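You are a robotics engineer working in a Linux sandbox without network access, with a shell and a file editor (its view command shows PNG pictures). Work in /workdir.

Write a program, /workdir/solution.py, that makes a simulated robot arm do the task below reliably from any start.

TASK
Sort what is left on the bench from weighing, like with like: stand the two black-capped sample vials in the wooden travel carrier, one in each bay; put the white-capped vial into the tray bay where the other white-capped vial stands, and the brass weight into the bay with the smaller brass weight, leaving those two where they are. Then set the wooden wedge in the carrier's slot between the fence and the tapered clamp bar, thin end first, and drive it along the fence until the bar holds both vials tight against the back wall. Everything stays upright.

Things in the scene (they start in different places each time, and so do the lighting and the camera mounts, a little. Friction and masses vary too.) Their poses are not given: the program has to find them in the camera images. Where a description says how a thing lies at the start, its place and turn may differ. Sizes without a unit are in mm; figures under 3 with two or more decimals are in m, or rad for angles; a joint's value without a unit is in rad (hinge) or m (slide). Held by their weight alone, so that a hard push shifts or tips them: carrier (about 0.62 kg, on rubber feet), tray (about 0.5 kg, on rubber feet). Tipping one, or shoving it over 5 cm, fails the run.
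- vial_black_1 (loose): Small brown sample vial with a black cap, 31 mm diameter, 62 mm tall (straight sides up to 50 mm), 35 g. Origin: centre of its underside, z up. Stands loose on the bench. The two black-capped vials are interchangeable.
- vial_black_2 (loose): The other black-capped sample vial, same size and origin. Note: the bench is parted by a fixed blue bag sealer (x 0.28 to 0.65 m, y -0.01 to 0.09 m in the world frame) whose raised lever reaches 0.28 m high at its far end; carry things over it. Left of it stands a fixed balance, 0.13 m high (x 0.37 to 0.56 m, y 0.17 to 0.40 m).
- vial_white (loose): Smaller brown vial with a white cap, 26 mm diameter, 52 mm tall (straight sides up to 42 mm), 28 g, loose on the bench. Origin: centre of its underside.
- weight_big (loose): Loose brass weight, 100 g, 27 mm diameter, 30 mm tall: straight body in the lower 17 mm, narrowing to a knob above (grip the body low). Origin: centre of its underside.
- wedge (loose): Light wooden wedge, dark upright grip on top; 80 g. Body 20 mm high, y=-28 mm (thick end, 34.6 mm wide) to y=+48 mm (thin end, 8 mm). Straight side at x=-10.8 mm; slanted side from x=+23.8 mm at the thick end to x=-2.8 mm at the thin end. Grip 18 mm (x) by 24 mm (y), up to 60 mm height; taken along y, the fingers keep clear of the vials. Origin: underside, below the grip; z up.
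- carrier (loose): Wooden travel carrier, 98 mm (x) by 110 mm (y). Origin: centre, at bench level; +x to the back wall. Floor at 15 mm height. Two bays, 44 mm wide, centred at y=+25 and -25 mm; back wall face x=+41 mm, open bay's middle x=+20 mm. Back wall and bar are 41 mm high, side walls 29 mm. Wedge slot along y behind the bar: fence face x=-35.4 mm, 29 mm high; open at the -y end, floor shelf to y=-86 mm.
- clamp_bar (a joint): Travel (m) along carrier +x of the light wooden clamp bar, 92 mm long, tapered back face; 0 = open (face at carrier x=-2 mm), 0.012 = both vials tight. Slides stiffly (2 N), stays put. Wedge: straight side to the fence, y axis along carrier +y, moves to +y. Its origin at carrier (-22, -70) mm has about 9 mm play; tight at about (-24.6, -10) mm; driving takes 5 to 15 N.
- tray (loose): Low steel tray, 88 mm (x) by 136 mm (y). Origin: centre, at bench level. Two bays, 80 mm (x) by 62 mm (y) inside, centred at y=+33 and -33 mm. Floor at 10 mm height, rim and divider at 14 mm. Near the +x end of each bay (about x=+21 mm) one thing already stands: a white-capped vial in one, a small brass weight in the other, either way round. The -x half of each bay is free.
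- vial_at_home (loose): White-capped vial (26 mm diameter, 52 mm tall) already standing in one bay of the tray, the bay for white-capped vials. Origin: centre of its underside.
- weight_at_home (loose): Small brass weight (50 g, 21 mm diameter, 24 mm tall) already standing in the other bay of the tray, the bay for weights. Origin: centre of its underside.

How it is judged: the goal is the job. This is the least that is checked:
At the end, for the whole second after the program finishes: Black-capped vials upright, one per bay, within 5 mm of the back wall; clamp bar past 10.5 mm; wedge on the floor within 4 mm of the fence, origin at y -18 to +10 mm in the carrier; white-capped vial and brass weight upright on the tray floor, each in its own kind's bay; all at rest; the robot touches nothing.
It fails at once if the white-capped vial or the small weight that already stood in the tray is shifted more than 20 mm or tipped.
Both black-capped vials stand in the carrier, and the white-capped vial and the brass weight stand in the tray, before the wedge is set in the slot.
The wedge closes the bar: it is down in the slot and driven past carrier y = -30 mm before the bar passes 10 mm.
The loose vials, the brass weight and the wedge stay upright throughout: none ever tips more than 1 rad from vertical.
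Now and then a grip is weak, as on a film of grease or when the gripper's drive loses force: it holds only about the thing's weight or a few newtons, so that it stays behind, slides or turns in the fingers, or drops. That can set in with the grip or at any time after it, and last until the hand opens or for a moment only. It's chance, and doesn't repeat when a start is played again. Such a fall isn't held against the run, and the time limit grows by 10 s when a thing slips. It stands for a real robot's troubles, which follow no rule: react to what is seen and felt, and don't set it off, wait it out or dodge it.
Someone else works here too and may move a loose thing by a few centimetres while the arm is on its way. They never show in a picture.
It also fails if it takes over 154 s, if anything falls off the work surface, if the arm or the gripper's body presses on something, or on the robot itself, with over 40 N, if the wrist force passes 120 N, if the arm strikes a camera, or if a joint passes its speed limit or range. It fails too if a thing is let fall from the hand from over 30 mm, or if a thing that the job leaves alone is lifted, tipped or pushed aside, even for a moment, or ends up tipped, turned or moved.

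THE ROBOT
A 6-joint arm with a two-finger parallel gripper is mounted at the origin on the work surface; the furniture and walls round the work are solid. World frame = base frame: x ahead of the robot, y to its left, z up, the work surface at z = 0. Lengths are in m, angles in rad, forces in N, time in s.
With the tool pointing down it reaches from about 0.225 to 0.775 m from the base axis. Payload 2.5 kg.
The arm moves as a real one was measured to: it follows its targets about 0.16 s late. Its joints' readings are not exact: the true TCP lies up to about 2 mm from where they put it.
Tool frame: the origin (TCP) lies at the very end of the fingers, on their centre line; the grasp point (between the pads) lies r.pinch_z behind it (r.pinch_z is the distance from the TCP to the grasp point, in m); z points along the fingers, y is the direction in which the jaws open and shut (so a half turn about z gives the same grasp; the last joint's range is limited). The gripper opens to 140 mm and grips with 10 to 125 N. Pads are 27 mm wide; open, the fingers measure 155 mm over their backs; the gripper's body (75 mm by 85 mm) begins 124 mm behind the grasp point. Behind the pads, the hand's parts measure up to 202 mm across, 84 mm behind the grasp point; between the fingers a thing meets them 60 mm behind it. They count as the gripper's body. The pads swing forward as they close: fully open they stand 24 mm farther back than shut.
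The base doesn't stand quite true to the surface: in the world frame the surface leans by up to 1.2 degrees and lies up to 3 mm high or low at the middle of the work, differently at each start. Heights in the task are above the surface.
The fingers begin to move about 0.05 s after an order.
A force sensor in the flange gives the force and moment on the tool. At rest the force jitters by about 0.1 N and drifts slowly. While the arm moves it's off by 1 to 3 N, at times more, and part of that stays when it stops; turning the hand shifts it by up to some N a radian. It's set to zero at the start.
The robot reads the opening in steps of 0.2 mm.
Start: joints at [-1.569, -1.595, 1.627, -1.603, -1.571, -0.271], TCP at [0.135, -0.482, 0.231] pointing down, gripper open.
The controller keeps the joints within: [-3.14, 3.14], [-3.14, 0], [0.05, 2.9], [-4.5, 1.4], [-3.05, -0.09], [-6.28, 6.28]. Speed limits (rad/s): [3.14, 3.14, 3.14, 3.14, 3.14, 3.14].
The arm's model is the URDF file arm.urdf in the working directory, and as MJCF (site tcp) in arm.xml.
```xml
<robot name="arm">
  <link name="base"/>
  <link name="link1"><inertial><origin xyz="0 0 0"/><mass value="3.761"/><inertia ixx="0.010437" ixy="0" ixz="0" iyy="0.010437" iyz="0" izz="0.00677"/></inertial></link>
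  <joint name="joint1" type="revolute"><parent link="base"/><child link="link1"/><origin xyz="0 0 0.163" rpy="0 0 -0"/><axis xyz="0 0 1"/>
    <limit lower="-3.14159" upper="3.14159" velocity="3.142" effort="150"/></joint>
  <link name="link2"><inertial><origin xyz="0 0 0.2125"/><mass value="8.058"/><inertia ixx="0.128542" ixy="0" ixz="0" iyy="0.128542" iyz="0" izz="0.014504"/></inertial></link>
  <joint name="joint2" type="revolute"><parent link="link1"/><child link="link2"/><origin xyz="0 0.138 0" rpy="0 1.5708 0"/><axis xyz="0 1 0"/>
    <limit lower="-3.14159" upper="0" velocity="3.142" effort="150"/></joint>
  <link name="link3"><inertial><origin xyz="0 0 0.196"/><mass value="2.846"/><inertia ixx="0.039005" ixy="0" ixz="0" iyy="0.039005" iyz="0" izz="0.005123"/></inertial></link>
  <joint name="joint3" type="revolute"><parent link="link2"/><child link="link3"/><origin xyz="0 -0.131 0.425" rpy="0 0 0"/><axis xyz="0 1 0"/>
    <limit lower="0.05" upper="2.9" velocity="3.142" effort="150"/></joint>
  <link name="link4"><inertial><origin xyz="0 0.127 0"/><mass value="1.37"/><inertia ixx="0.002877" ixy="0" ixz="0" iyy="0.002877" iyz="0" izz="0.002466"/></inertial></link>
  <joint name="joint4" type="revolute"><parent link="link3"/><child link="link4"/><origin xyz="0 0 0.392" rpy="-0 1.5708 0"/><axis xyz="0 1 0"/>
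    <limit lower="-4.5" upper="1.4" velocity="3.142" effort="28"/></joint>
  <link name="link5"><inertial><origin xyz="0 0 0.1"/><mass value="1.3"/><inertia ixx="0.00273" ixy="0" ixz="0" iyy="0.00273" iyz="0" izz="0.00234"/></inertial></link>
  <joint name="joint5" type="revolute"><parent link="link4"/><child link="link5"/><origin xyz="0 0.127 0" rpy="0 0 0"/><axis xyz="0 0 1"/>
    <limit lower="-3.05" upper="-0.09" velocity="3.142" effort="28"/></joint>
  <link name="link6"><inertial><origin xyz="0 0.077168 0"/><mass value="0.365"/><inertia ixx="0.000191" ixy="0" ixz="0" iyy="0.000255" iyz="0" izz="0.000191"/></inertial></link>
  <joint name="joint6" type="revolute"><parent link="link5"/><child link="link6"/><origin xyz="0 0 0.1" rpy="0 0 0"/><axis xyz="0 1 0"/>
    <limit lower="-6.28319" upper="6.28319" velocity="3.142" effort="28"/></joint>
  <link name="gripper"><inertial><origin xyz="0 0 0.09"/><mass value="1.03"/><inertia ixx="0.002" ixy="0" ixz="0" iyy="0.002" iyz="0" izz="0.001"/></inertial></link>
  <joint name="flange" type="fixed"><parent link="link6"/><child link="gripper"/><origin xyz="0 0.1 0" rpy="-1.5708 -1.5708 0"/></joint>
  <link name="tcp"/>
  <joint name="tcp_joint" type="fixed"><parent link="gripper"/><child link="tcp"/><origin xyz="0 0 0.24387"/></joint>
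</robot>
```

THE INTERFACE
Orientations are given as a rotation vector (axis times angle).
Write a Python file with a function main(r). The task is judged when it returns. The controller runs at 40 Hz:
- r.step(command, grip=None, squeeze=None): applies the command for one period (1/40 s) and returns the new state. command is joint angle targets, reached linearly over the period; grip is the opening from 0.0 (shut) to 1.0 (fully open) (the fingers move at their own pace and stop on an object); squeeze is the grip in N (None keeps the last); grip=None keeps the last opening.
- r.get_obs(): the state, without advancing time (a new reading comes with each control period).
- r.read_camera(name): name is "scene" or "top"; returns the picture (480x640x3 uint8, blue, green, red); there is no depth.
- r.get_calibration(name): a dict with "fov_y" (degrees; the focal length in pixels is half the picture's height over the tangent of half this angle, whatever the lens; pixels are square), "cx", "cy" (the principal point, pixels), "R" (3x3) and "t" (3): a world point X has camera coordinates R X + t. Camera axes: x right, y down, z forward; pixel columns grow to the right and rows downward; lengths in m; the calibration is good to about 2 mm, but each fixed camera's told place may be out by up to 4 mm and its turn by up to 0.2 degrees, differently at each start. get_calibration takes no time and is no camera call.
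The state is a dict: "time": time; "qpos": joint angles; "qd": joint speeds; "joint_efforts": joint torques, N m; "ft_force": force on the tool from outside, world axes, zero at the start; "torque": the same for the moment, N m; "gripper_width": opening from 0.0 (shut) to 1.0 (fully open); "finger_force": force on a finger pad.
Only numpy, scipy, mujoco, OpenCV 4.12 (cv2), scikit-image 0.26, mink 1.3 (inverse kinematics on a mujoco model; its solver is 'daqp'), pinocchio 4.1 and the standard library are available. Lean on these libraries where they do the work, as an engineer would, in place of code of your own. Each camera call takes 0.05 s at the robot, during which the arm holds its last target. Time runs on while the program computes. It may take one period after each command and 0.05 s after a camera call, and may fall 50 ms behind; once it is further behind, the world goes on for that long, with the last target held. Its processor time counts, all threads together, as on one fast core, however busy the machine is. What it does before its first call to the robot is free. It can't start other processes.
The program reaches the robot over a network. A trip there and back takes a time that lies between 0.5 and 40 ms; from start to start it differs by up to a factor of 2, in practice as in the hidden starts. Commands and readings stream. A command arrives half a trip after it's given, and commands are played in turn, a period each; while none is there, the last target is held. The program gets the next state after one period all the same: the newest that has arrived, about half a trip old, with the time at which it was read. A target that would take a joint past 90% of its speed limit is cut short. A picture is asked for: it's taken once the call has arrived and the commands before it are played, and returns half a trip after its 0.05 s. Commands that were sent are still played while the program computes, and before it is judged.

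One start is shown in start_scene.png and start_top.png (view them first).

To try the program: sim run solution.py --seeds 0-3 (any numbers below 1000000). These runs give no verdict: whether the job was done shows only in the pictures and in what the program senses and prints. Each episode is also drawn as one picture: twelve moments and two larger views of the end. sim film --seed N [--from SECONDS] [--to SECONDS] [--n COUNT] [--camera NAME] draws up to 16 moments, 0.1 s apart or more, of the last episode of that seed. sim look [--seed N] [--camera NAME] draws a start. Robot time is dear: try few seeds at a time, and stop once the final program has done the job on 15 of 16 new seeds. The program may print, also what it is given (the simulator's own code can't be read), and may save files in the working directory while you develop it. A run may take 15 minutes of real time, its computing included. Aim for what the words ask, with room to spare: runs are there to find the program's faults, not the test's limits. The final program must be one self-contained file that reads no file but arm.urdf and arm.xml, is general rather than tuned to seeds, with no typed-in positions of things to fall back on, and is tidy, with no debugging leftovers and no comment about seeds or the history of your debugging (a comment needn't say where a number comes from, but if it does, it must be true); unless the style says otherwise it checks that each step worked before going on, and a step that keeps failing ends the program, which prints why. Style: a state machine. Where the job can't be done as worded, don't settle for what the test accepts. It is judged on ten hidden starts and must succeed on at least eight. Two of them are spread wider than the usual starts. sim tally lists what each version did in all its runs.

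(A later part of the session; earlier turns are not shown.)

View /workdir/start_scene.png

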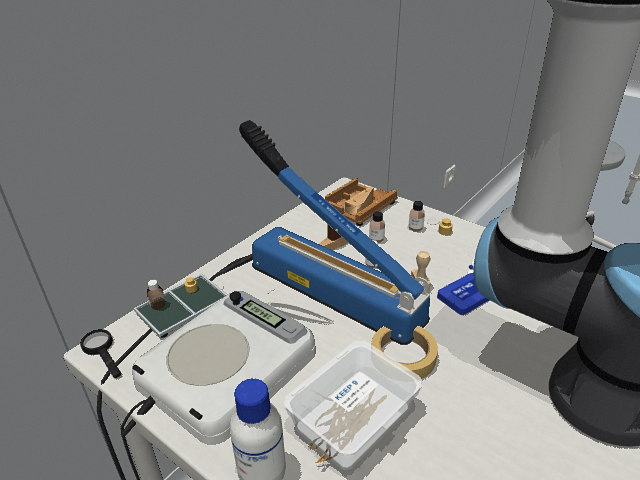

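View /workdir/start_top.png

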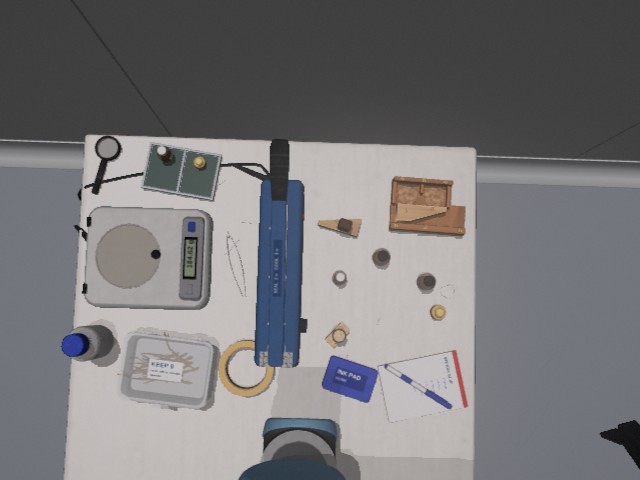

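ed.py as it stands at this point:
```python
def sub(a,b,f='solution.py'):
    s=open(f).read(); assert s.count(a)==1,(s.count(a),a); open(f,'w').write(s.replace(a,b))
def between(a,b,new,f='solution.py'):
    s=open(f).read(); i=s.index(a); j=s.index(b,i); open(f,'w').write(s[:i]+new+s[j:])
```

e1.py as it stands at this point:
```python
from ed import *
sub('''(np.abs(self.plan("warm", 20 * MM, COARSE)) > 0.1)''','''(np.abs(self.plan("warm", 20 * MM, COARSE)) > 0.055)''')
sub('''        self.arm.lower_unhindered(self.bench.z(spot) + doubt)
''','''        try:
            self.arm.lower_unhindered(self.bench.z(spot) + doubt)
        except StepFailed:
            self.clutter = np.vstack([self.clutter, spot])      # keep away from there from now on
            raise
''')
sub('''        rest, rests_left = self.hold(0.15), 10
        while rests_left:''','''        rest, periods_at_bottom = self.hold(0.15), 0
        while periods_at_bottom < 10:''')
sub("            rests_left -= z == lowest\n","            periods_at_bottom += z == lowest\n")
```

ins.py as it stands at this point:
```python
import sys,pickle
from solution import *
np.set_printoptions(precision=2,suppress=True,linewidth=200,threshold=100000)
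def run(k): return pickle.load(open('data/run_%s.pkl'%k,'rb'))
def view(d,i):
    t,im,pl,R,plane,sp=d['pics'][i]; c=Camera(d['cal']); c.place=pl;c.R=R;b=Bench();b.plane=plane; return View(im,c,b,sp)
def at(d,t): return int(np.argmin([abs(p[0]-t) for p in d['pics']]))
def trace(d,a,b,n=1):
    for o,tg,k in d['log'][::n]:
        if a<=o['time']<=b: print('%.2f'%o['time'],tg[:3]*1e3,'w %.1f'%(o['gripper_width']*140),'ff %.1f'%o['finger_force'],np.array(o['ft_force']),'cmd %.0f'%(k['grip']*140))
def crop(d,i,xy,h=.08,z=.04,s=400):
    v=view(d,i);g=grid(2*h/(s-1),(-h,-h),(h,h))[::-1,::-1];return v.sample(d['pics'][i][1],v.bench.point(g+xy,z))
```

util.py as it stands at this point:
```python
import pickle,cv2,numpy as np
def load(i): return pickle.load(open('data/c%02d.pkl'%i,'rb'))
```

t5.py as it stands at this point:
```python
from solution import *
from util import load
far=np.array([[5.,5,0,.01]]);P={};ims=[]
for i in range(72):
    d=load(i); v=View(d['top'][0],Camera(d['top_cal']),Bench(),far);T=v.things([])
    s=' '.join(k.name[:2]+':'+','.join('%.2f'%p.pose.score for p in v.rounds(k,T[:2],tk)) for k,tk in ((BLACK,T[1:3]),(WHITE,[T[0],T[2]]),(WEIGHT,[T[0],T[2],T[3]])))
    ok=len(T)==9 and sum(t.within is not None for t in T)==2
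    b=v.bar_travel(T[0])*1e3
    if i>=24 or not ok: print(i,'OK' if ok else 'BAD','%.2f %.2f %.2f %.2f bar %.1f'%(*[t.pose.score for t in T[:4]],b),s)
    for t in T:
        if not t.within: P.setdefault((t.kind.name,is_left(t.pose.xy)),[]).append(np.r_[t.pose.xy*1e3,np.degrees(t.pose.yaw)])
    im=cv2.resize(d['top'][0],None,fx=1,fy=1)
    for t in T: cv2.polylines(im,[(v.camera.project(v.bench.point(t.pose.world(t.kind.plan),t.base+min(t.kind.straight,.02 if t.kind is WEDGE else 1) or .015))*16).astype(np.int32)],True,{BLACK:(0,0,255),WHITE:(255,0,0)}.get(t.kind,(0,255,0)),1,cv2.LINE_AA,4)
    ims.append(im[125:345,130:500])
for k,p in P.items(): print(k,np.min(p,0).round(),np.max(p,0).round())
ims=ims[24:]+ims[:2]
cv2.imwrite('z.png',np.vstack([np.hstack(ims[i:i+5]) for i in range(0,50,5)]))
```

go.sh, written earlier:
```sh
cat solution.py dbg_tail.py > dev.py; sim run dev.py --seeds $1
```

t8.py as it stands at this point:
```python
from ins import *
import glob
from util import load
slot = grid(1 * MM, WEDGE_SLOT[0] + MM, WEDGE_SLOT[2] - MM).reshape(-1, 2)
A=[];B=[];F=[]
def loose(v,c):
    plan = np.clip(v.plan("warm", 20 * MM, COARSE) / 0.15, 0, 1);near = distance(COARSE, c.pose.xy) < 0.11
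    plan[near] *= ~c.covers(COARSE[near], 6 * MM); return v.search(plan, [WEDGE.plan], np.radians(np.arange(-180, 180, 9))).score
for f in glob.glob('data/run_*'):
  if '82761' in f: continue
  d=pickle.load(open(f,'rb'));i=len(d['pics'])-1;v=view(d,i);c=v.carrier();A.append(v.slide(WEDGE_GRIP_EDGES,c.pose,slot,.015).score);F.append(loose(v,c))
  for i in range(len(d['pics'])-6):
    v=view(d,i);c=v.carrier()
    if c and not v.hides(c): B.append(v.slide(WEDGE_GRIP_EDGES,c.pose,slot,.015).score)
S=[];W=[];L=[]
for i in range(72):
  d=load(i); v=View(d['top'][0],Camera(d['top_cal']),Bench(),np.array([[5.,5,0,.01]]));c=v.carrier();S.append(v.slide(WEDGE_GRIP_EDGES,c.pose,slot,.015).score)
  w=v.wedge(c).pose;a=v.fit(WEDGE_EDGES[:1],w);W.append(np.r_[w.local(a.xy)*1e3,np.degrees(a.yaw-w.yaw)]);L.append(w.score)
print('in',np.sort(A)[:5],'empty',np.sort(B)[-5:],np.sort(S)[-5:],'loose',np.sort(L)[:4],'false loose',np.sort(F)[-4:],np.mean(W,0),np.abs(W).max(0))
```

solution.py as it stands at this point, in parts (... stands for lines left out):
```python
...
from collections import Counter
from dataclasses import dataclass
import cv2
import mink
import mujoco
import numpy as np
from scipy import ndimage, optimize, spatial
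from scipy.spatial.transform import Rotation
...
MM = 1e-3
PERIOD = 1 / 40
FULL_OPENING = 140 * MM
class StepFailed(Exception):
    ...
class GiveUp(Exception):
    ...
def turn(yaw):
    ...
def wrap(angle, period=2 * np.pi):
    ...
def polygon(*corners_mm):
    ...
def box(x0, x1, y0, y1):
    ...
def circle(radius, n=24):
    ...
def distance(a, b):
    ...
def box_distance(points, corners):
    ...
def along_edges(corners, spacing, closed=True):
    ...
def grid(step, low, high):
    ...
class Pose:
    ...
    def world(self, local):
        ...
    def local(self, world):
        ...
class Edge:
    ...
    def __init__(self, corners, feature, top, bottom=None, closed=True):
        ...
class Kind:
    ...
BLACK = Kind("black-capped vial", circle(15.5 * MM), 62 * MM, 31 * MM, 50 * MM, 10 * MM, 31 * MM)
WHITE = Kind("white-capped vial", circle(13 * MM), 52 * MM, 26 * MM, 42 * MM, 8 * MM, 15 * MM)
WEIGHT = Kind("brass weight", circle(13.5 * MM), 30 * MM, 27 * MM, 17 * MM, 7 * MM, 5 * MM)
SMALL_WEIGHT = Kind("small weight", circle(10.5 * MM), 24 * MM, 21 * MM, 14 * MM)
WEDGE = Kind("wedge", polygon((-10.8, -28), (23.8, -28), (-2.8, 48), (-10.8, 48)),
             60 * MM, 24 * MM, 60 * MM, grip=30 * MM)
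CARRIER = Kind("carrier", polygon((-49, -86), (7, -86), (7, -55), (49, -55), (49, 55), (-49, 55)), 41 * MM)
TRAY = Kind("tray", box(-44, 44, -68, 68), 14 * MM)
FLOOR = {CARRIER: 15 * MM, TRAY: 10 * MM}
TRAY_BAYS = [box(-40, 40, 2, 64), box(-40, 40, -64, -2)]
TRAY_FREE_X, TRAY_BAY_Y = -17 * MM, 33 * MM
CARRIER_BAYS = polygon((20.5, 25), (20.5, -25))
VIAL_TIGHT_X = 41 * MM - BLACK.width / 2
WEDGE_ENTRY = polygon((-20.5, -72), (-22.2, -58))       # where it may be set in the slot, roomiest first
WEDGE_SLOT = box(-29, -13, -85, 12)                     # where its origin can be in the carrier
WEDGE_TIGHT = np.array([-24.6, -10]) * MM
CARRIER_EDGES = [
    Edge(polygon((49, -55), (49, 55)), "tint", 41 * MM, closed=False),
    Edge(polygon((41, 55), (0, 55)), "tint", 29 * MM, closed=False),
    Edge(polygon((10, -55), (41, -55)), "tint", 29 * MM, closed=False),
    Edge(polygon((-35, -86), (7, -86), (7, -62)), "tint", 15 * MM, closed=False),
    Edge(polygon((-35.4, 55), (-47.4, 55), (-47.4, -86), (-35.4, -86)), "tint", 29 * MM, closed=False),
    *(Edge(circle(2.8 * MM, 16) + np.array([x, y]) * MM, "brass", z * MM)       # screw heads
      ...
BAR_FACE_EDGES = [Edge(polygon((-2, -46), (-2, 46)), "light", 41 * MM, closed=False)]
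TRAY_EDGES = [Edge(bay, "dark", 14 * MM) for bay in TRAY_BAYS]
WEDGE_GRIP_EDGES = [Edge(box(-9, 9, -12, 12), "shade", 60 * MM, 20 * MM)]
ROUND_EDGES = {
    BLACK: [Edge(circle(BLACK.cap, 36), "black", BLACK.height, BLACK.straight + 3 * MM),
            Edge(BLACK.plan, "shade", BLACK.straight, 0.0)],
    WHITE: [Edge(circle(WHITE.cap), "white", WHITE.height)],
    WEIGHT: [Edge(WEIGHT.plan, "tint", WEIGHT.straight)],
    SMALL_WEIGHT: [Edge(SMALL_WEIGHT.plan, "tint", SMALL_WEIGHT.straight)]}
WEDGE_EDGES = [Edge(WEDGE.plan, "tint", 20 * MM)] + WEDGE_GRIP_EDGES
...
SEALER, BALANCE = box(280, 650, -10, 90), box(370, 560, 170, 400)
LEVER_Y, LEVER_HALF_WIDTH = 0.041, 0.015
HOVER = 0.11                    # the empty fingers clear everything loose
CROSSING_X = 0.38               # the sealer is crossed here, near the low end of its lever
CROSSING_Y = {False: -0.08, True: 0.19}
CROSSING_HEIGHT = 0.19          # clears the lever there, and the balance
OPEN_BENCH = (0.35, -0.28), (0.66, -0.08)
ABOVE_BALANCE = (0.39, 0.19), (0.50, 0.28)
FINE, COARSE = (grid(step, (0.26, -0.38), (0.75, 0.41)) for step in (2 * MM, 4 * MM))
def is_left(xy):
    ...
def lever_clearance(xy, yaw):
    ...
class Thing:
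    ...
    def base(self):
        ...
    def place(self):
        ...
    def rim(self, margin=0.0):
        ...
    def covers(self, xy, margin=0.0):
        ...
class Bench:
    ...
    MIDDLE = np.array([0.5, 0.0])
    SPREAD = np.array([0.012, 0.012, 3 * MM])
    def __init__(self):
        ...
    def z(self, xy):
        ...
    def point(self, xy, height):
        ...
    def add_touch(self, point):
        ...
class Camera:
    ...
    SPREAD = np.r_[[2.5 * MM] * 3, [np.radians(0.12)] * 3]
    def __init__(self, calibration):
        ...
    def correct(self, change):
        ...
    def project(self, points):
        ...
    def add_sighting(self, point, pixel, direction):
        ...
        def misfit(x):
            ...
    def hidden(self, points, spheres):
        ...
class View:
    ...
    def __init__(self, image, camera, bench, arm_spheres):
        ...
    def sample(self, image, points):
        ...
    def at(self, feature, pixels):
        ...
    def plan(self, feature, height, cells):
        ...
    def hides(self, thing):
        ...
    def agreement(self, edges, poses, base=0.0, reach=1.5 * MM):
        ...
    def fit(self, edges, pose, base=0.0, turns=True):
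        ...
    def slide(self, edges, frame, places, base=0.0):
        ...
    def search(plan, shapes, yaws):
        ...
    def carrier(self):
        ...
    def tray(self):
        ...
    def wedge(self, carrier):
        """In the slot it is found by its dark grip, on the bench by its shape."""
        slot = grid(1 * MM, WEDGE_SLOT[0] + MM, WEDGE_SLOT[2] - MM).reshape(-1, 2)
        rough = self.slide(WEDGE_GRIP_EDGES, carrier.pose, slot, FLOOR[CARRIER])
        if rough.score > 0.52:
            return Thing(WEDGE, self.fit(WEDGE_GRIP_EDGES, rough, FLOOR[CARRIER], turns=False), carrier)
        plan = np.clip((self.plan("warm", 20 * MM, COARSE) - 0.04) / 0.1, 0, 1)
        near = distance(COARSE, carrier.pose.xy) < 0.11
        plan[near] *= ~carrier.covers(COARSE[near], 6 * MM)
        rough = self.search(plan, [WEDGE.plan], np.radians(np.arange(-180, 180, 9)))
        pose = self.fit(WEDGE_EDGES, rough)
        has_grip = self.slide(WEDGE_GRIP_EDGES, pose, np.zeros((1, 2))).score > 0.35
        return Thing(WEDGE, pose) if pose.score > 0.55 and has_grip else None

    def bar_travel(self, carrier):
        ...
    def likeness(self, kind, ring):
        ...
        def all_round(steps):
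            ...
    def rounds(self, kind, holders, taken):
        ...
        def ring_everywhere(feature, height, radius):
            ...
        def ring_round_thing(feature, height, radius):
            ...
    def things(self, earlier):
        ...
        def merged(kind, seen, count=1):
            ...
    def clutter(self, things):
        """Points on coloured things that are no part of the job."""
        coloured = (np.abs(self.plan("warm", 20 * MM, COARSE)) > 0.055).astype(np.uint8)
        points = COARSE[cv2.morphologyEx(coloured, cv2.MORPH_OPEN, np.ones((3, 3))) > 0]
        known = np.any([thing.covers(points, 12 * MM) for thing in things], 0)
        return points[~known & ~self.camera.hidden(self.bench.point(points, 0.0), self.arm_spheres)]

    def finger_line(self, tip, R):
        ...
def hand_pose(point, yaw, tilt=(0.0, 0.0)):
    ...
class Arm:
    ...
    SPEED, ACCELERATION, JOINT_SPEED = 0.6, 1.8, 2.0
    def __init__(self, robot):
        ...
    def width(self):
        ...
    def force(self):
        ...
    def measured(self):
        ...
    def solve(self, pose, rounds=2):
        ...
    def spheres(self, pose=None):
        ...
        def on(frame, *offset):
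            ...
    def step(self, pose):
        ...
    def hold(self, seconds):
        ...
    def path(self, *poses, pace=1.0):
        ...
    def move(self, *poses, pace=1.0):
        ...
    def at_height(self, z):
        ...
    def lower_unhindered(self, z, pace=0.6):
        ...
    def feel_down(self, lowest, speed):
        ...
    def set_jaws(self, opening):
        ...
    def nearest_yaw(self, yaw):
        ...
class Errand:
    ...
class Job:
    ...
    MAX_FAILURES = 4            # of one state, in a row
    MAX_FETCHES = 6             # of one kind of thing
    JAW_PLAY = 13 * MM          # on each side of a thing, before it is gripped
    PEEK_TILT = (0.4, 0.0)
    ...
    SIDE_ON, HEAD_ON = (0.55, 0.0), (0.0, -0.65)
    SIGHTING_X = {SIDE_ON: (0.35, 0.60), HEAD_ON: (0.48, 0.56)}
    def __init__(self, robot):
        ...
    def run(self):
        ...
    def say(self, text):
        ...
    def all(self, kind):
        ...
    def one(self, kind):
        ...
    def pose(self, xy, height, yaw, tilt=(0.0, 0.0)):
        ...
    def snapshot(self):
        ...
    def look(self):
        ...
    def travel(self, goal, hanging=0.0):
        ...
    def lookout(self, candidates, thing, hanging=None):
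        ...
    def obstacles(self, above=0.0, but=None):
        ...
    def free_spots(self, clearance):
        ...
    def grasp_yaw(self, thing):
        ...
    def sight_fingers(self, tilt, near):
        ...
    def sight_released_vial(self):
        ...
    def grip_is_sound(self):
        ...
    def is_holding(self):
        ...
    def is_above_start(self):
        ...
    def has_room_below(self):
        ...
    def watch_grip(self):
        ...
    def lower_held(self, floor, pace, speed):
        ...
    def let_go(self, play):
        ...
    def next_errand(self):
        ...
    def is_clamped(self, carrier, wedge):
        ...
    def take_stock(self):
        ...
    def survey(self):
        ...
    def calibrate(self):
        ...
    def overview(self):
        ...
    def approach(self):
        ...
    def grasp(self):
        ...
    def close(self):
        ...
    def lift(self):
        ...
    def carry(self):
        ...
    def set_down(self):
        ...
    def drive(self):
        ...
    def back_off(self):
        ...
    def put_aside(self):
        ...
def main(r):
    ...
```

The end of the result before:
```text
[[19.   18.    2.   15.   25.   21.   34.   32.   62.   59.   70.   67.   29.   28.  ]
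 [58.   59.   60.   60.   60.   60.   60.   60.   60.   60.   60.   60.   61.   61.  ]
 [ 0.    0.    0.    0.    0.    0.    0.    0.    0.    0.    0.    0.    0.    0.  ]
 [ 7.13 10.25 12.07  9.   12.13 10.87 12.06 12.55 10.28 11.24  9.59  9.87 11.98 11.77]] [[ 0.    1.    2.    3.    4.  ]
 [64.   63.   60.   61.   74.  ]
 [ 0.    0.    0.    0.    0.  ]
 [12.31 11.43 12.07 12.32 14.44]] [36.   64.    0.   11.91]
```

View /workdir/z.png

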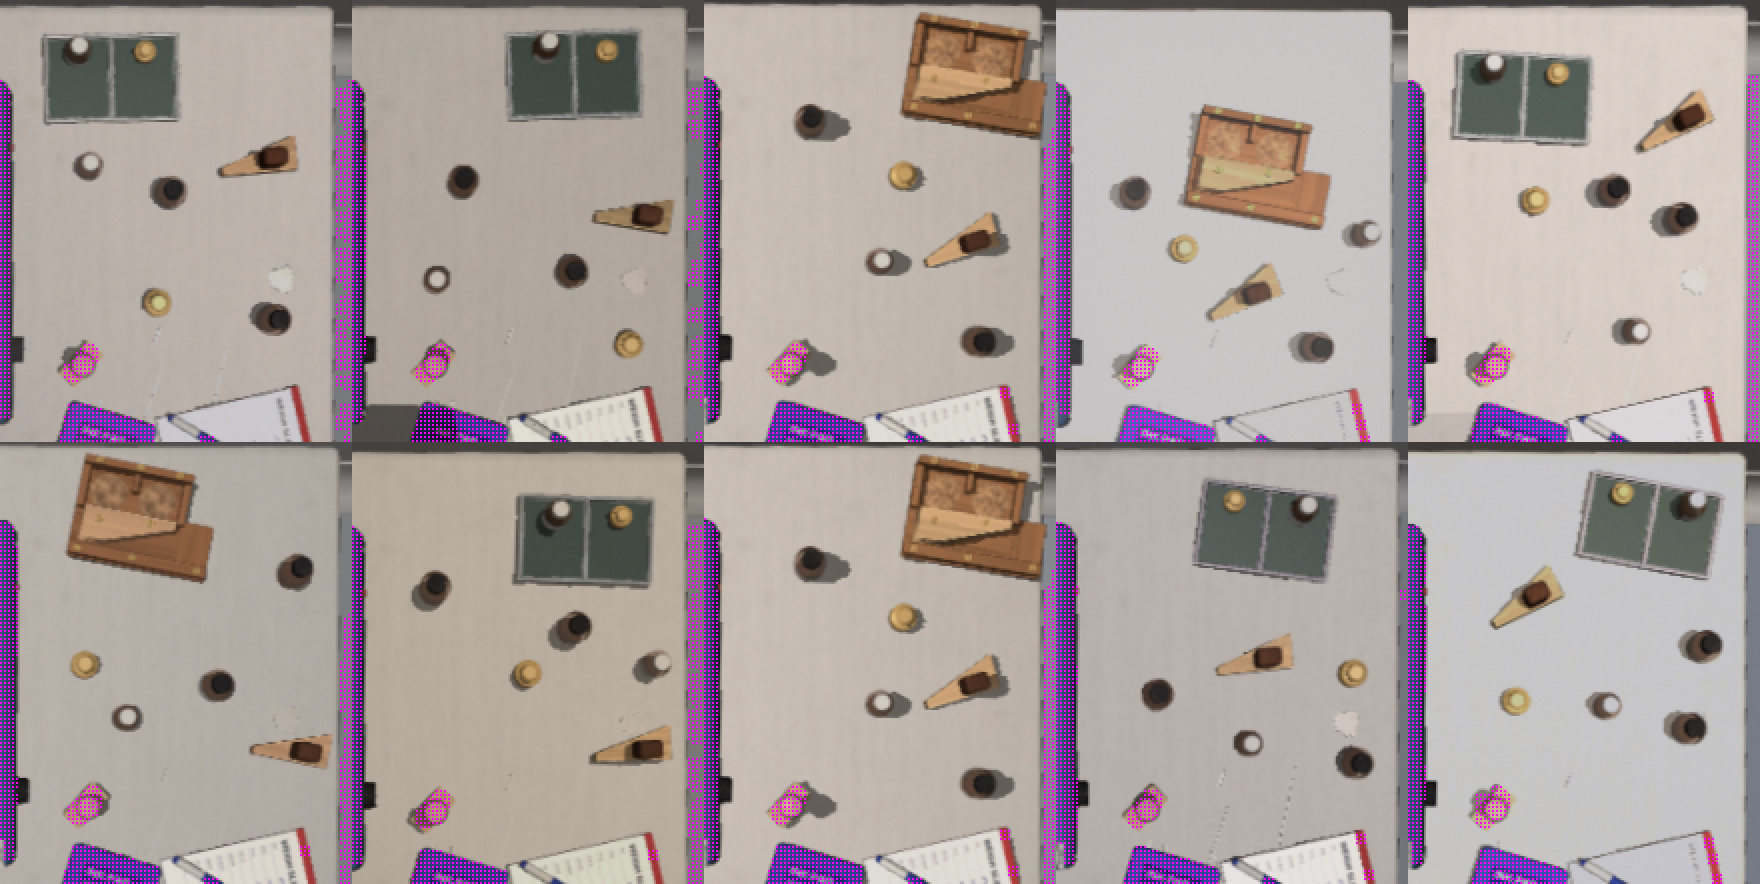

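```bash
cd /workdir; cat > e1.py <<'E'
from ed import *
sub('''        coloured = (np.abs(self.plan("warm", 20 * MM, COARSE)) > 0.055).astype(np.uint8)
''','''        warm = self.plan("warm", 20 * MM, COARSE)
        coloured = ((warm > 0.055) | (warm < -0.15)).astype(np.uint8)       # the floor is faintly blue
''')
E
python3 e1.py; python3 -c "
from ins import *
from util import load
R=[]
for i in range(73):
    d=load(i); v=View(d['top'][0],Camera(d['top_cal']),Bench(),np.array([[5.,5,0,.01]]));c=v.clutter(v.things([]))
    R.append([(box_distance(c,b)==0).sum() for b in (box(300,375,-110,-35),box(380,700,-305,-30),box(320,700,-380,-305),box(350,600,0,15))])
print(np.min(R,0),np.max(R,0))" && sim run solution.py --seeds 1010,2000-2007 | grep -v fetching
```

```text
[58  0  0  0] [ 85   0   0 247]
seed 1010: ran (95.42 s, 4.78 s of it while the program computed)
  peaks (forces smoothed over 0.04 s; joint_speed as a share of its limit): {'wrist_N': 30.03, 'joint_speed': 0.59}
  printed:
      90.8 s  wedge driven with 7 N
      93.8 s  bar at 12.0 mm, vials 1.0 mm off the back wall, wedge at [-24.1  -9.5] mm
      93.8 s  done: everything is sorted and the vials are clamped
seed 2000: ran (100.02 s, 5.55 s of it while the program computed)
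  peaks (forces smoothed over 0.04 s; joint_speed as a share of its limit): {'wrist_N': 27.72, 'joint_speed': 0.59}; upsets: ['vial_black_1 was moved 18 mm at 1.4 s']
  printed:
      40.2 s  lift: the black-capped vial is slipping
      95.4 s  wedge driven with 6 N
      98.4 s  bar at 12.2 mm, vials 0.0 mm off the back wall, wedge at [-24.2  -9.5] mm
      98.4 s  done: everything is sorted and the vials are clamped
seed 2001: ran (94.47 s, 5.21 s of it while the program computed)
  peaks (forces smoothed over 0.04 s; joint_speed as a share of its limit): {'wrist_N': 25.31, 'joint_speed': 0.56}
  printed:
      89.9 s  wedge driven with 6 N
      92.9 s  bar at 11.6 mm, vials 0.0 mm off the back wall, wedge at [-23.9  -9.7] mm
      92.9 s  done: everything is sorted and the vials are clamped
seed 2002: ran (108.07 s, 6.66 s of it while the program computed)
  peaks (forces smoothed over 0.04 s; joint_speed as a share of its limit): {'wrist_N': 26.96, 'joint_speed': 0.6}
  printed:
      27.8 s  lift: the black-capped vial is slipping
      62.0 s  lift: the white-capped vial is slipping
     103.5 s  wedge driven with 5 N
     106.4 s  bar at 11.8 mm, vials 0.4 mm off the back wall, wedge at [-23.5  -9.1] mm
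     106.4 s  done: everything is sorted and the vials are clamped
seed 2003: ran (99.98 s, 5.82 s of it while the program computed)
  peaks (forces smoothed over 0.04 s; joint_speed as a share of its limit): {'wrist_N': 23.19, 'joint_speed': 0.57}
  printed:
      27.2 s  lift: the black-capped vial is slipping
      95.4 s  wedge driven with 5 N
      98.4 s  bar at 11.8 mm, vials 0.9 mm off the back wall, wedge at [-24.1  -9.5] mm
      98.4 s  done: everything is sorted and the vials are clamped
seed 2004: ran (94.3 s, 5.17 s of it while the program computed)
  peaks (forces smoothed over 0.04 s; joint_speed as a share of its limit): {'wrist_N': 34.47, 'joint_speed': 0.59}; upsets: ['vial_black_1 was moved 35 mm at 1.5 s']
  printed:
      89.7 s  wedge driven with 7 N
      92.7 s  bar at 11.4 mm, vials 0.0 mm off the back wall, wedge at [-24.2 -10.2] mm
      92.7 s  done: everything is sorted and the vials are clamped
seed 2005: ran (94.71 s, 5.39 s of it while the program computed)
  peaks (forces smoothed over 0.04 s; joint_speed as a share of its limit): {'wrist_N': 26.34, 'joint_speed': 0.6}; upsets: ['vial_black_1 was moved 27 mm at 2.0 s']
  printed:
      91.3 s  wedge driven with 5 N
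      93.1 s  bar at 11.6 mm, vials 0.7 mm off the back wall, wedge at [-24.2 -11. ] mm
      93.1 s  done: everything is sorted and the vials are clamped
seed 2006: ran (97.02 s, 6.17 s of it while the program computed)
  peaks (forces smoothed over 0.04 s; joint_speed as a share of its limit): {'wrist_N': 35.3, 'joint_speed': 0.6}; upsets: ['vial_black_1 was moved 24 mm at 1.6 s']
  printed:
      89.4 s  wedge driven with 6 N
      91.2 s  overview: the wedge is not to be seen standing anywhere
      92.2 s  overview: the wedge is not to be seen standing anywhere
      93.3 s  overview: the wedge is not to be seen standing anywhere
      94.3 s  overview: the wedge is not to be seen standing anywhere
      95.3 s  overview: the wedge is not to be seen standing anywhere
      95.3 s  giving up: overview keeps failing: the wedge is not to be seen standing anywhere
seed 2007: ran (101.43 s, 5.87 s of it while the program computed)
  peaks (forces smoothed over 0.04 s; joint_speed as a share of its limit): {'wrist_N': 23.65, 'joint_speed': 0.57}; upsets: ['vial_black_1 was moved 34 mm at 1.7 s']
  printed:
      67.2 s  lift: the brass weight is slipping
      96.8 s  wedge driven with 5 N
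      99.8 s  bar at 11.8 mm, vials 0.0 mm off the back wall, wedge at [-24.2  -9.8] mm
      99.8 s  done: everything is sorted and the vials are clamped
seed 1010 drawn, picture: /workdir/pics/film_123_1010.png
seed 2000 drawn, picture: /workdir/pics/film_123_2000.png
seed 2001 drawn, picture: /workdir/pics/film_123_2001.png
seed 2002 drawn, picture: /workdir/pics/film_123_2002.png
seed 2003 drawn, picture: /workdir/pics/film_123_2003.png
seed 2004 drawn, picture: /workdir/pics/film_123_2004.png
seed 2005 drawn, picture: /workdir/pics/film_123_2005.png
seed 2006 drawn, picture: /workdir/pics/film_123_2006.png
seed 2007 drawn, picture: /workdir/pics/film_123_2007.png
9 run
```

```bash
cd /workdir; bash go.sh 2006 | grep -v fetching > o.txt; cat o.txt; K=$(grep key o.txt | awk '{print $2}'); python3 -c "
from ins import *
from util import load
R=[]
for i in range(73):
    d=load(i); v=View(d['top'][0],Camera(d['top_cal']),Bench(),np.array([[5.,5,0,.01]]));c=v.clutter(v.things([]));w=v.plan('warm',.02,COARSE)
    m=box_distance(c,box(400,600,-30,40))==0
    R.append((np.median(w[box_distance(COARSE,box(400,600,8,20))==0]),c[m][:,1].min()*1e3 if m.any() else 99,i))
print(np.array(sorted(R)[-6:]))
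d=run($K);slot = grid(1 * MM, WEDGE_SLOT[0] + MM, WEDGE_SLOT[2] - MM).reshape(-1, 2)
i=len(d['pics'])-1;v=view(d,i);c=v.carrier();p=v.slide(WEDGE_GRIP_EDGES,c.pose,slot,.015);print(p.score,c.pose.local(p.xy),v.bar_travel(c))
cv2.imwrite('z.png',np.hstack([crop(d,i,c.pose.xy,s=480),d['pics'][i][1]]))"
```

View /workdir/z.png

```text
seed 2006: ran (97.47 s, 6.62 s of it while the program computed)
  peaks (forces smoothed over 0.04 s; joint_speed as a share of its limit): {'wrist_N': 35.29, 'joint_speed': 0.6}; upsets: ['vial_black_1 was moved 24 mm at 1.5 s']
  printed:
      89.6 s  wedge driven with 6 N
      91.3 s  overview: the wedge is not to be seen standing anywhere
      92.4 s  overview: the wedge is not to be seen standing anywhere
      93.5 s  overview: the wedge is not to be seen standing anywhere
      94.6 s  overview: the wedge is not to be seen standing anywhere
      95.6 s  overview: the wedge is not to be seen standing anywhere
      95.6 s  giving up: overview keeps failing: the wedge is not to be seen standing anywhere
    sight -3.6 0.9 -0.5 0.1 -0.2 0.1 -0.0 0.7 0.1 0.1 0.3 -0.5 plane [ 0.0053 -0.0032 -0.0038]
    key 46090
    weak [] q3max 2.42
seed 2006 drawn, picture: /workdir/pics/film_124_2006.png
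1 run
[[-0.21 12.   19.  ]
 [-0.18 12.   21.  ]
 [-0.16 12.   30.  ]
 [-0.13 16.   66.  ]
 [-0.13 12.   60.  ]
 [-0.04 12.   27.  ]]
0.5055426 [-0.02 -0.01] 0.011799999999999982
```

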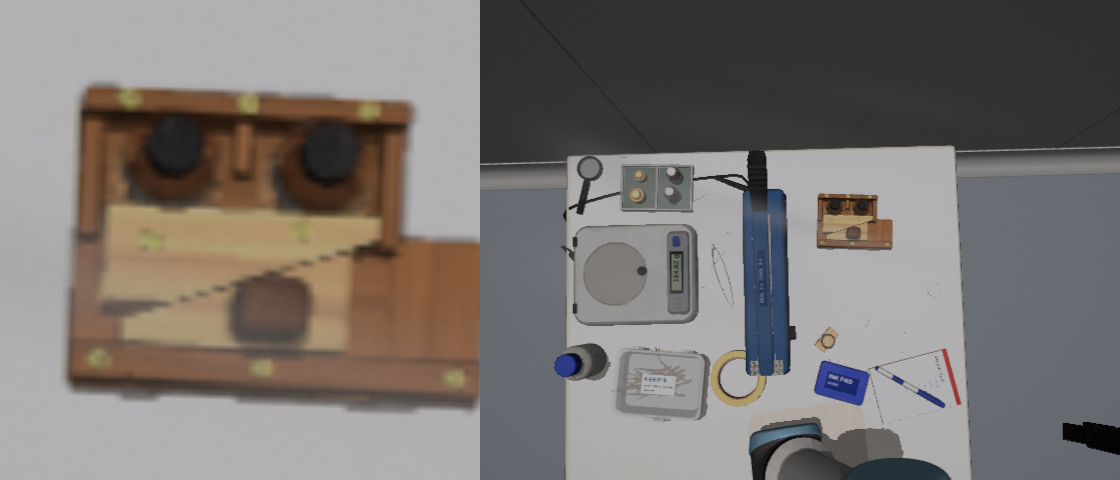

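```bash
cd /workdir; cat > e1.py <<'E'
from ed import *
sub('''        if rough.score > 0.52:
''','''        if rough.score > (0.25 if self.bar_travel(carrier) > 8 * MM else 0.52):     # a shut bar speaks for it
''')
E
python3 e1.py; awk 'length>120' solution.py; python3 -c "
from ins import *
import glob
n=0;bad=0
for f in glob.glob('data/run_*'):
  d=pickle.load(open(f,'rb'));v=view(d,len(d['pics'])-1);w=v.wedge(v.carrier());print('slot' if w and w.within else f,end=' ')
  for i,p in enumerate(d['pics']):
    if p[0]<66:
      v=view(d,i);c=v.carrier()
      if c and not v.hides(c): n+=1;bad+=v.bar_travel(c)>.004
print(n,bad)"; python3 t5.py | grep -c OK; sim run solution.py --seeds 3000-3007 | grep -v fetching
```

```text
slot slot slot slot slot slot slot slot data/run_77828.pkl slot slot slot data/run_82761.pkl slot slot slot slot slot slot slot slot 364 0
48
seed 3000: ran (93.63 s, 5.28 s of it while the program computed)
  peaks (forces smoothed over 0.04 s; joint_speed as a share of its limit): {'wrist_N': 23.6, 'joint_speed': 0.57}; upsets: ['vial_black_1 was moved 17 mm at 2.0 s']
  printed:
      89.1 s  wedge driven with 5 N
      92.0 s  bar at 11.4 mm, vials 0.9 mm off the back wall, wedge at [-24.2  -9.9] mm
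      92.0 s  done: everything is sorted and the vials are clamped
seed 3001: ran (96.57 s, 5.22 s of it while the program computed)
  peaks (forces smoothed over 0.04 s; joint_speed as a share of its limit): {'wrist_N': 22.22, 'joint_speed': 0.59}
  printed:
      92.0 s  wedge driven with 6 N
      94.9 s  bar at 12.0 mm, vials 0.0 mm off the back wall, wedge at [-23.8 -10. ] mm
      94.9 s  done: everything is sorted and the vials are clamped
seed 3002: ran (107.96 s, 7.17 s of it while the program computed)
  peaks (forces smoothed over 0.04 s; joint_speed as a share of its limit): {'wrist_N': 13.45, 'joint_speed': 0.6}
  printed:
      40.9 s  lift: the black-capped vial is slipping
      58.9 s  approach: the white-capped vial is no longer where it was
      61.9 s  approach: the white-capped vial is no longer where it was
     103.4 s  wedge driven with 5 N
     106.3 s  bar at 12.0 mm, vials 0.6 mm off the back wall, wedge at [-24.3  -9.5] mm
     106.3 s  done: everything is sorted and the vials are clamped
seed 3003: ran (91.27 s, 5.12 s of it while the program computed)
  peaks (forces smoothed over 0.04 s; joint_speed as a share of its limit): {'wrist_N': 31.51, 'joint_speed': 0.56}
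  printed:
      87.9 s  wedge driven with 6 N
      89.6 s  bar at 12.0 mm, vials 0.5 mm off the back wall, wedge at [-24.  -10.5] mm
      89.6 s  done: everything is sorted and the vials are clamped
seed 3004: ran (97.73 s, 5.78 s of it while the program computed)
  peaks (forces smoothed over 0.04 s; joint_speed as a share of its limit): {'wrist_N': 23.55, 'joint_speed': 0.6}
  printed:
      27.1 s  lift: the black-capped vial is slipping
      94.3 s  wedge driven with 5 N
      96.1 s  bar at 11.6 mm, vials 0.8 mm off the back wall, wedge at [-24.   -9.8] mm
      96.1 s  done: everything is sorted and the vials are clamped
seed 3005: ran (100.35 s, 5.57 s of it while the program computed)
  peaks (forces smoothed over 0.04 s; joint_speed as a share of its limit): {'wrist_N': 15.74, 'joint_speed': 0.6}; upsets: ['vial_black_1 was moved 35 mm at 1.7 s']
  printed:
      27.2 s  lift: the black-capped vial is slipping
      95.8 s  wedge driven with 5 N
      98.7 s  bar at 11.6 mm, vials 0.0 mm off the back wall, wedge at [-24.2 -10.7] mm
      98.7 s  done: everything is sorted and the vials are clamped
seed 3006: ran (94.69 s, 4.88 s of it while the program computed)
  peaks (forces smoothed over 0.04 s; joint_speed as a share of its limit): {'wrist_N': 24.7, 'joint_speed': 0.6}; upsets: ['vial_black_1 was moved 27 mm at 1.7 s']
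  printed:
      90.1 s  wedge driven with 5 N
      93.1 s  bar at 11.6 mm, vials 0.7 mm off the back wall, wedge at [-24.5  -9.8] mm
      93.1 s  done: everything is sorted and the vials are clamped
seed 3007: ran (102.02 s, 5.91 s of it while the program computed)
  peaks (forces smoothed over 0.04 s; joint_speed as a share of its limit): {'wrist_N': 23.02, 'joint_speed': 0.59}; upsets: ['vial_black_1 was moved 22 mm at 1.7 s']
  printed:
      27.7 s  lift: the black-capped vial is slipping
      97.5 s  wedge driven with 5 N
     100.5 s  bar at 11.8 mm, vials 0.3 mm off the back wall, wedge at [-24.  -10.2] mm
     100.5 s  done: everything is sorted and the vials are clamped
seed 3000 drawn, picture: /workdir/pics/film_132_3000.png
seed 3001 drawn, picture: /workdir/pics/film_132_3001.png
seed 3002 drawn, picture: /workdir/pics/film_132_3002.png
seed 3003 drawn, picture: /workdir/pics/film_132_3003.png
seed 3004 drawn, picture: /workdir/pics/film_132_3004.png
seed 3005 drawn, picture: /workdir/pics/film_132_3005.png
seed 3006 drawn, picture: /workdir/pics/film_132_3006.png
seed 3007 drawn, picture: /workdir/pics/film_132_3007.png
8 run
```

```bash
cd /workdir; sim run solution.py --seeds 3008-3015 | grep -v -e fetching -e drawn; sim tally | tail -4; python3 -c "
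import cv2,glob,numpy as np
ims=[]
for s in range(3000,3016):
  im=cv2.imread(glob.glob('pics/film_*_%d.png'%s)[0]);ims.append(cv2.resize(im[795:925,110:470],None,fx=1.35,fy=1.35,interpolation=cv2.INTER_CUBIC))
cv2.imwrite('z.png',np.vstack([np.hstack(ims[i:i+4]) for i in range(0,16,4)]))"; grep -n -i -E "seed|debug|open\(|pickle" solution.py; wc -l solution.py
```

View /workdir/z.png

```text
seed 3008: ran (28.99 s, 2.77 s of it while the program computed)
  peaks (forces smoothed over 0.04 s; joint_speed as a share of its limit): {'wrist_N': 25.47, 'joint_speed': 0.56}; upsets: ['vial_black_1 was moved 26 mm at 3.8 s']
  printed:
      23.3 s  overview: the carrier or the tray is not to be seen
      24.1 s  overview: the small weight is not to be seen standing anywhere
      25.2 s  overview: the small weight is not to be seen standing anywhere
      26.3 s  overview: the small weight is not to be seen standing anywhere
      27.3 s  overview: the small weight is not to be seen standing anywhere
      27.3 s  giving up: overview keeps failing: the small weight is not to be seen standing anywhere
seed 3009: ran (100.39 s, 5.63 s of it while the program computed)
  peaks (forces smoothed over 0.04 s; joint_speed as a share of its limit): {'wrist_N': 27.44, 'joint_speed': 0.6}; upsets: ['vial_black_1 was moved 21 mm at 1.6 s']
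  printed:
      64.8 s  lift: the brass weight is slipping
      65.2 s  put_aside: the hand met something on its way down
      65.4 s  put_aside: the brass weight slipped out of the fingers
      97.0 s  wedge driven with 6 N
      98.8 s  bar at 12.0 mm, vials 0.9 mm off the back wall, wedge at [-24.2 -10.2] mm
      98.8 s  done: everything is sorted and the vials are clamped
seed 3010: ran (94.32 s, 5.17 s of it while the program computed)
  peaks (forces smoothed over 0.04 s; joint_speed as a share of its limit): {'wrist_N': 26.04, 'joint_speed': 0.59}; upsets: ['vial_black_1 was moved 18 mm at 1.4 s']
  printed:
      89.7 s  wedge driven with 6 N
      92.7 s  bar at 11.8 mm, vials 0.4 mm off the back wall, wedge at [-24.2  -8.2] mm
      92.7 s  done: everything is sorted and the vials are clamped
seed 3011: ran (92.07 s, 5.02 s of it while the program computed)
  peaks (forces smoothed over 0.04 s; joint_speed as a share of its limit): {'wrist_N': 29.53, 'joint_speed': 0.6}; upsets: ['vial_black_1 was moved 27 mm at 1.6 s']
  printed:
      88.7 s  wedge driven with 6 N
      90.5 s  bar at 11.8 mm, vials 0.1 mm off the back wall, wedge at [-24.   -9.8] mm
      90.5 s  done: everything is sorted and the vials are clamped
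seed 3012: ran (102.43 s, 5.72 s of it while the program computed)
  peaks (forces smoothed over 0.04 s; joint_speed as a share of its limit): {'wrist_N': 17.51, 'joint_speed': 0.57}
  printed:
      79.2 s  lift: the wedge is slipping
      97.8 s  wedge driven with 6 N
     100.8 s  bar at 12.0 mm, vials 0.0 mm off the back wall, wedge at [-24.   -9.3] mm
     100.8 s  done: everything is sorted and the vials are clamped
seed 3013: ran (100.27 s, 5.84 s of it while the program computed)
  peaks (forces smoothed over 0.04 s; joint_speed as a share of its limit): {'wrist_N': 22.12, 'joint_speed': 0.6}
  printed:
      66.8 s  lift: the brass weight is slipping
      95.7 s  wedge driven with 5 N
      98.7 s  bar at 12.0 mm, vials 0.0 mm off the back wall, wedge at [-23.6  -9.6] mm
      98.7 s  done: everything is sorted and the vials are clamped
seed 3014: ran (110.05 s, 6.13 s of it while the program computed)
  peaks (forces smoothed over 0.04 s; joint_speed as a share of its limit): {'wrist_N': 31.5, 'joint_speed': 0.59}; upsets: ['vial_black_1 was moved 22 mm at 1.6 s']
  printed:
      42.0 s  carry: the black-capped vial is slipping
      75.2 s  lift: the brass weight is slipping
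     105.4 s  wedge driven with 7 N
     108.4 s  bar at 12.4 mm, vials 0.0 mm off the back wall, wedge at [-23.8  -9.2] mm
     108.4 s  done: everything is sorted and the vials are clamped
seed 3015: ran (96.12 s, 5.09 s of it while the program computed)
  peaks (forces smoothed over 0.04 s; joint_speed as a share of its limit): {'wrist_N': 26.76, 'joint_speed': 0.6}; upsets: ['vial_black_1 was moved 17 mm at 1.4 s']
  printed:
      91.5 s  wedge driven with 5 N
      94.5 s  bar at 12.0 mm, vials 0.8 mm off the back wall, wedge at [-24.  -10.5] mm
      94.5 s  done: everything is sorted and the vials are clamped
8 run
version 11, solution.py: 16 runs, on seeds 1000-1015; peak wrist force 34 N, highest fall 0 mm, largest shift of a thing to be left alone 0 mm
version 12, solution.py: 9 runs, on seeds 1010,2000-2007; peak wrist force 35 N, highest fall 0 mm, largest shift of a thing to be left alone 0 mm
version 13, dev.py: 1 runs, on seeds 2006; peak wrist force 35 N, highest fall 0 mm, largest shift of a thing to be left alone 0 mm
version 14, solution.py as it stands: 16 runs, on seeds 3000-3015; peak wrist force 32 N, highest fall 0 mm, largest shift of a thing to be left alone 0 mm
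1085 solution.py
```

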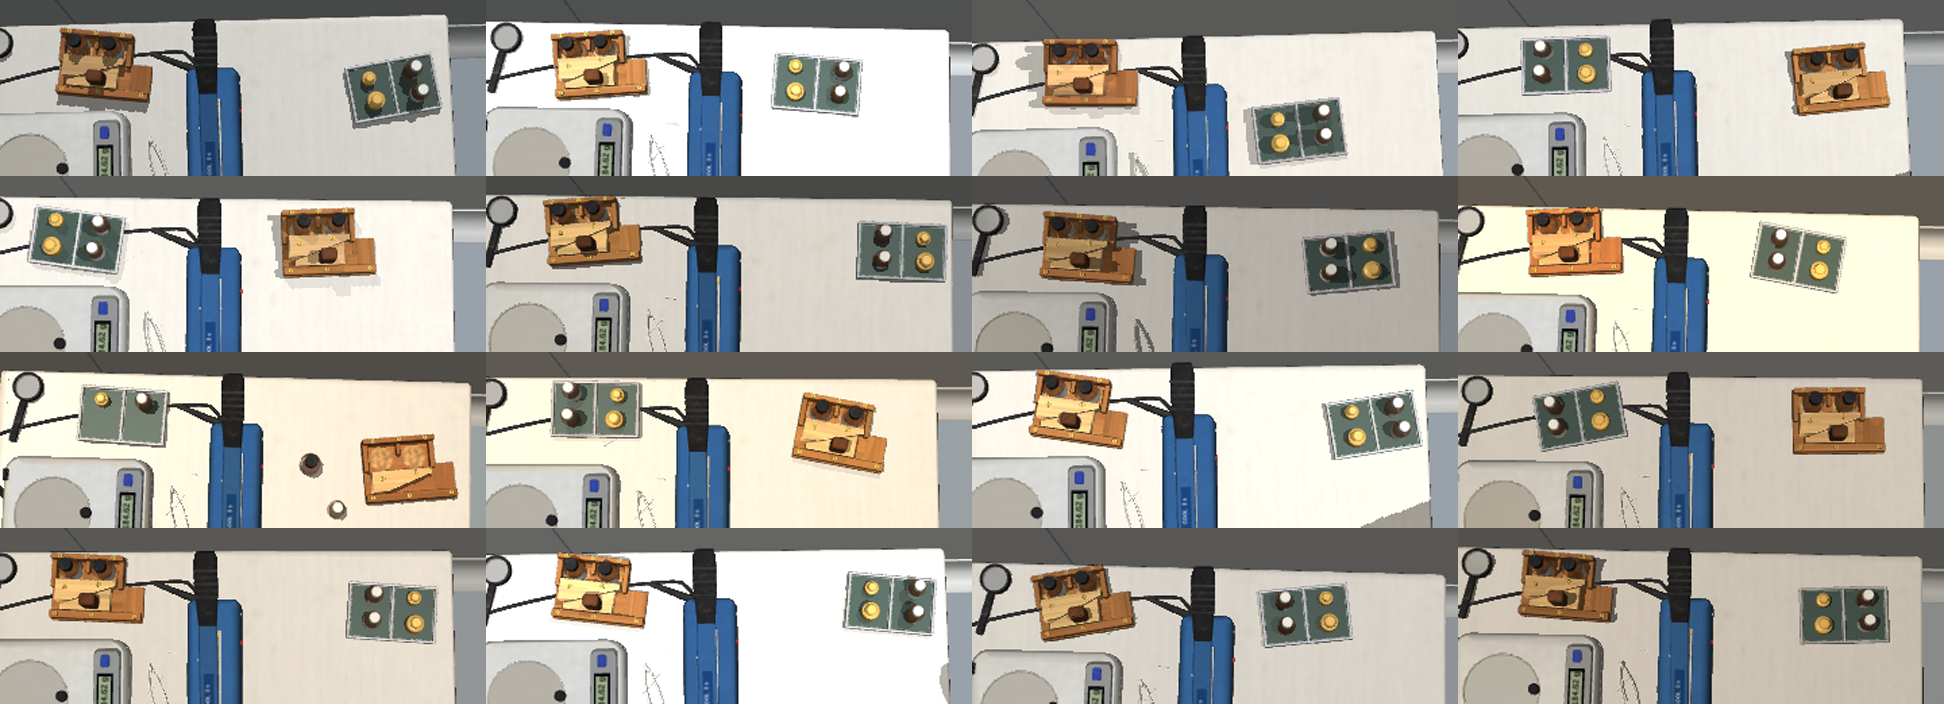

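```bash
cd /workdir; rm -rf data __pycache__ cap.py exp1.py exp2.py dev.py dev_inj.py inj.py dbg_tail.py e1.py ed.py feat.py ins.py util.py vis.py t_vis.py t[0-9]*.py go.sh o.txt z.png m0.png m1.png; ls; sim tally | tail -1
```

```text
arm.urdf
arm.xml
pics
solution.py
start_scene.png
start_top.png
version 14, solution.py as it stands: 16 runs, on seeds 3000-3015; peak wrist force 32 N, highest fall 0 mm, largest shift of a thing to be left alone 0 mm
```

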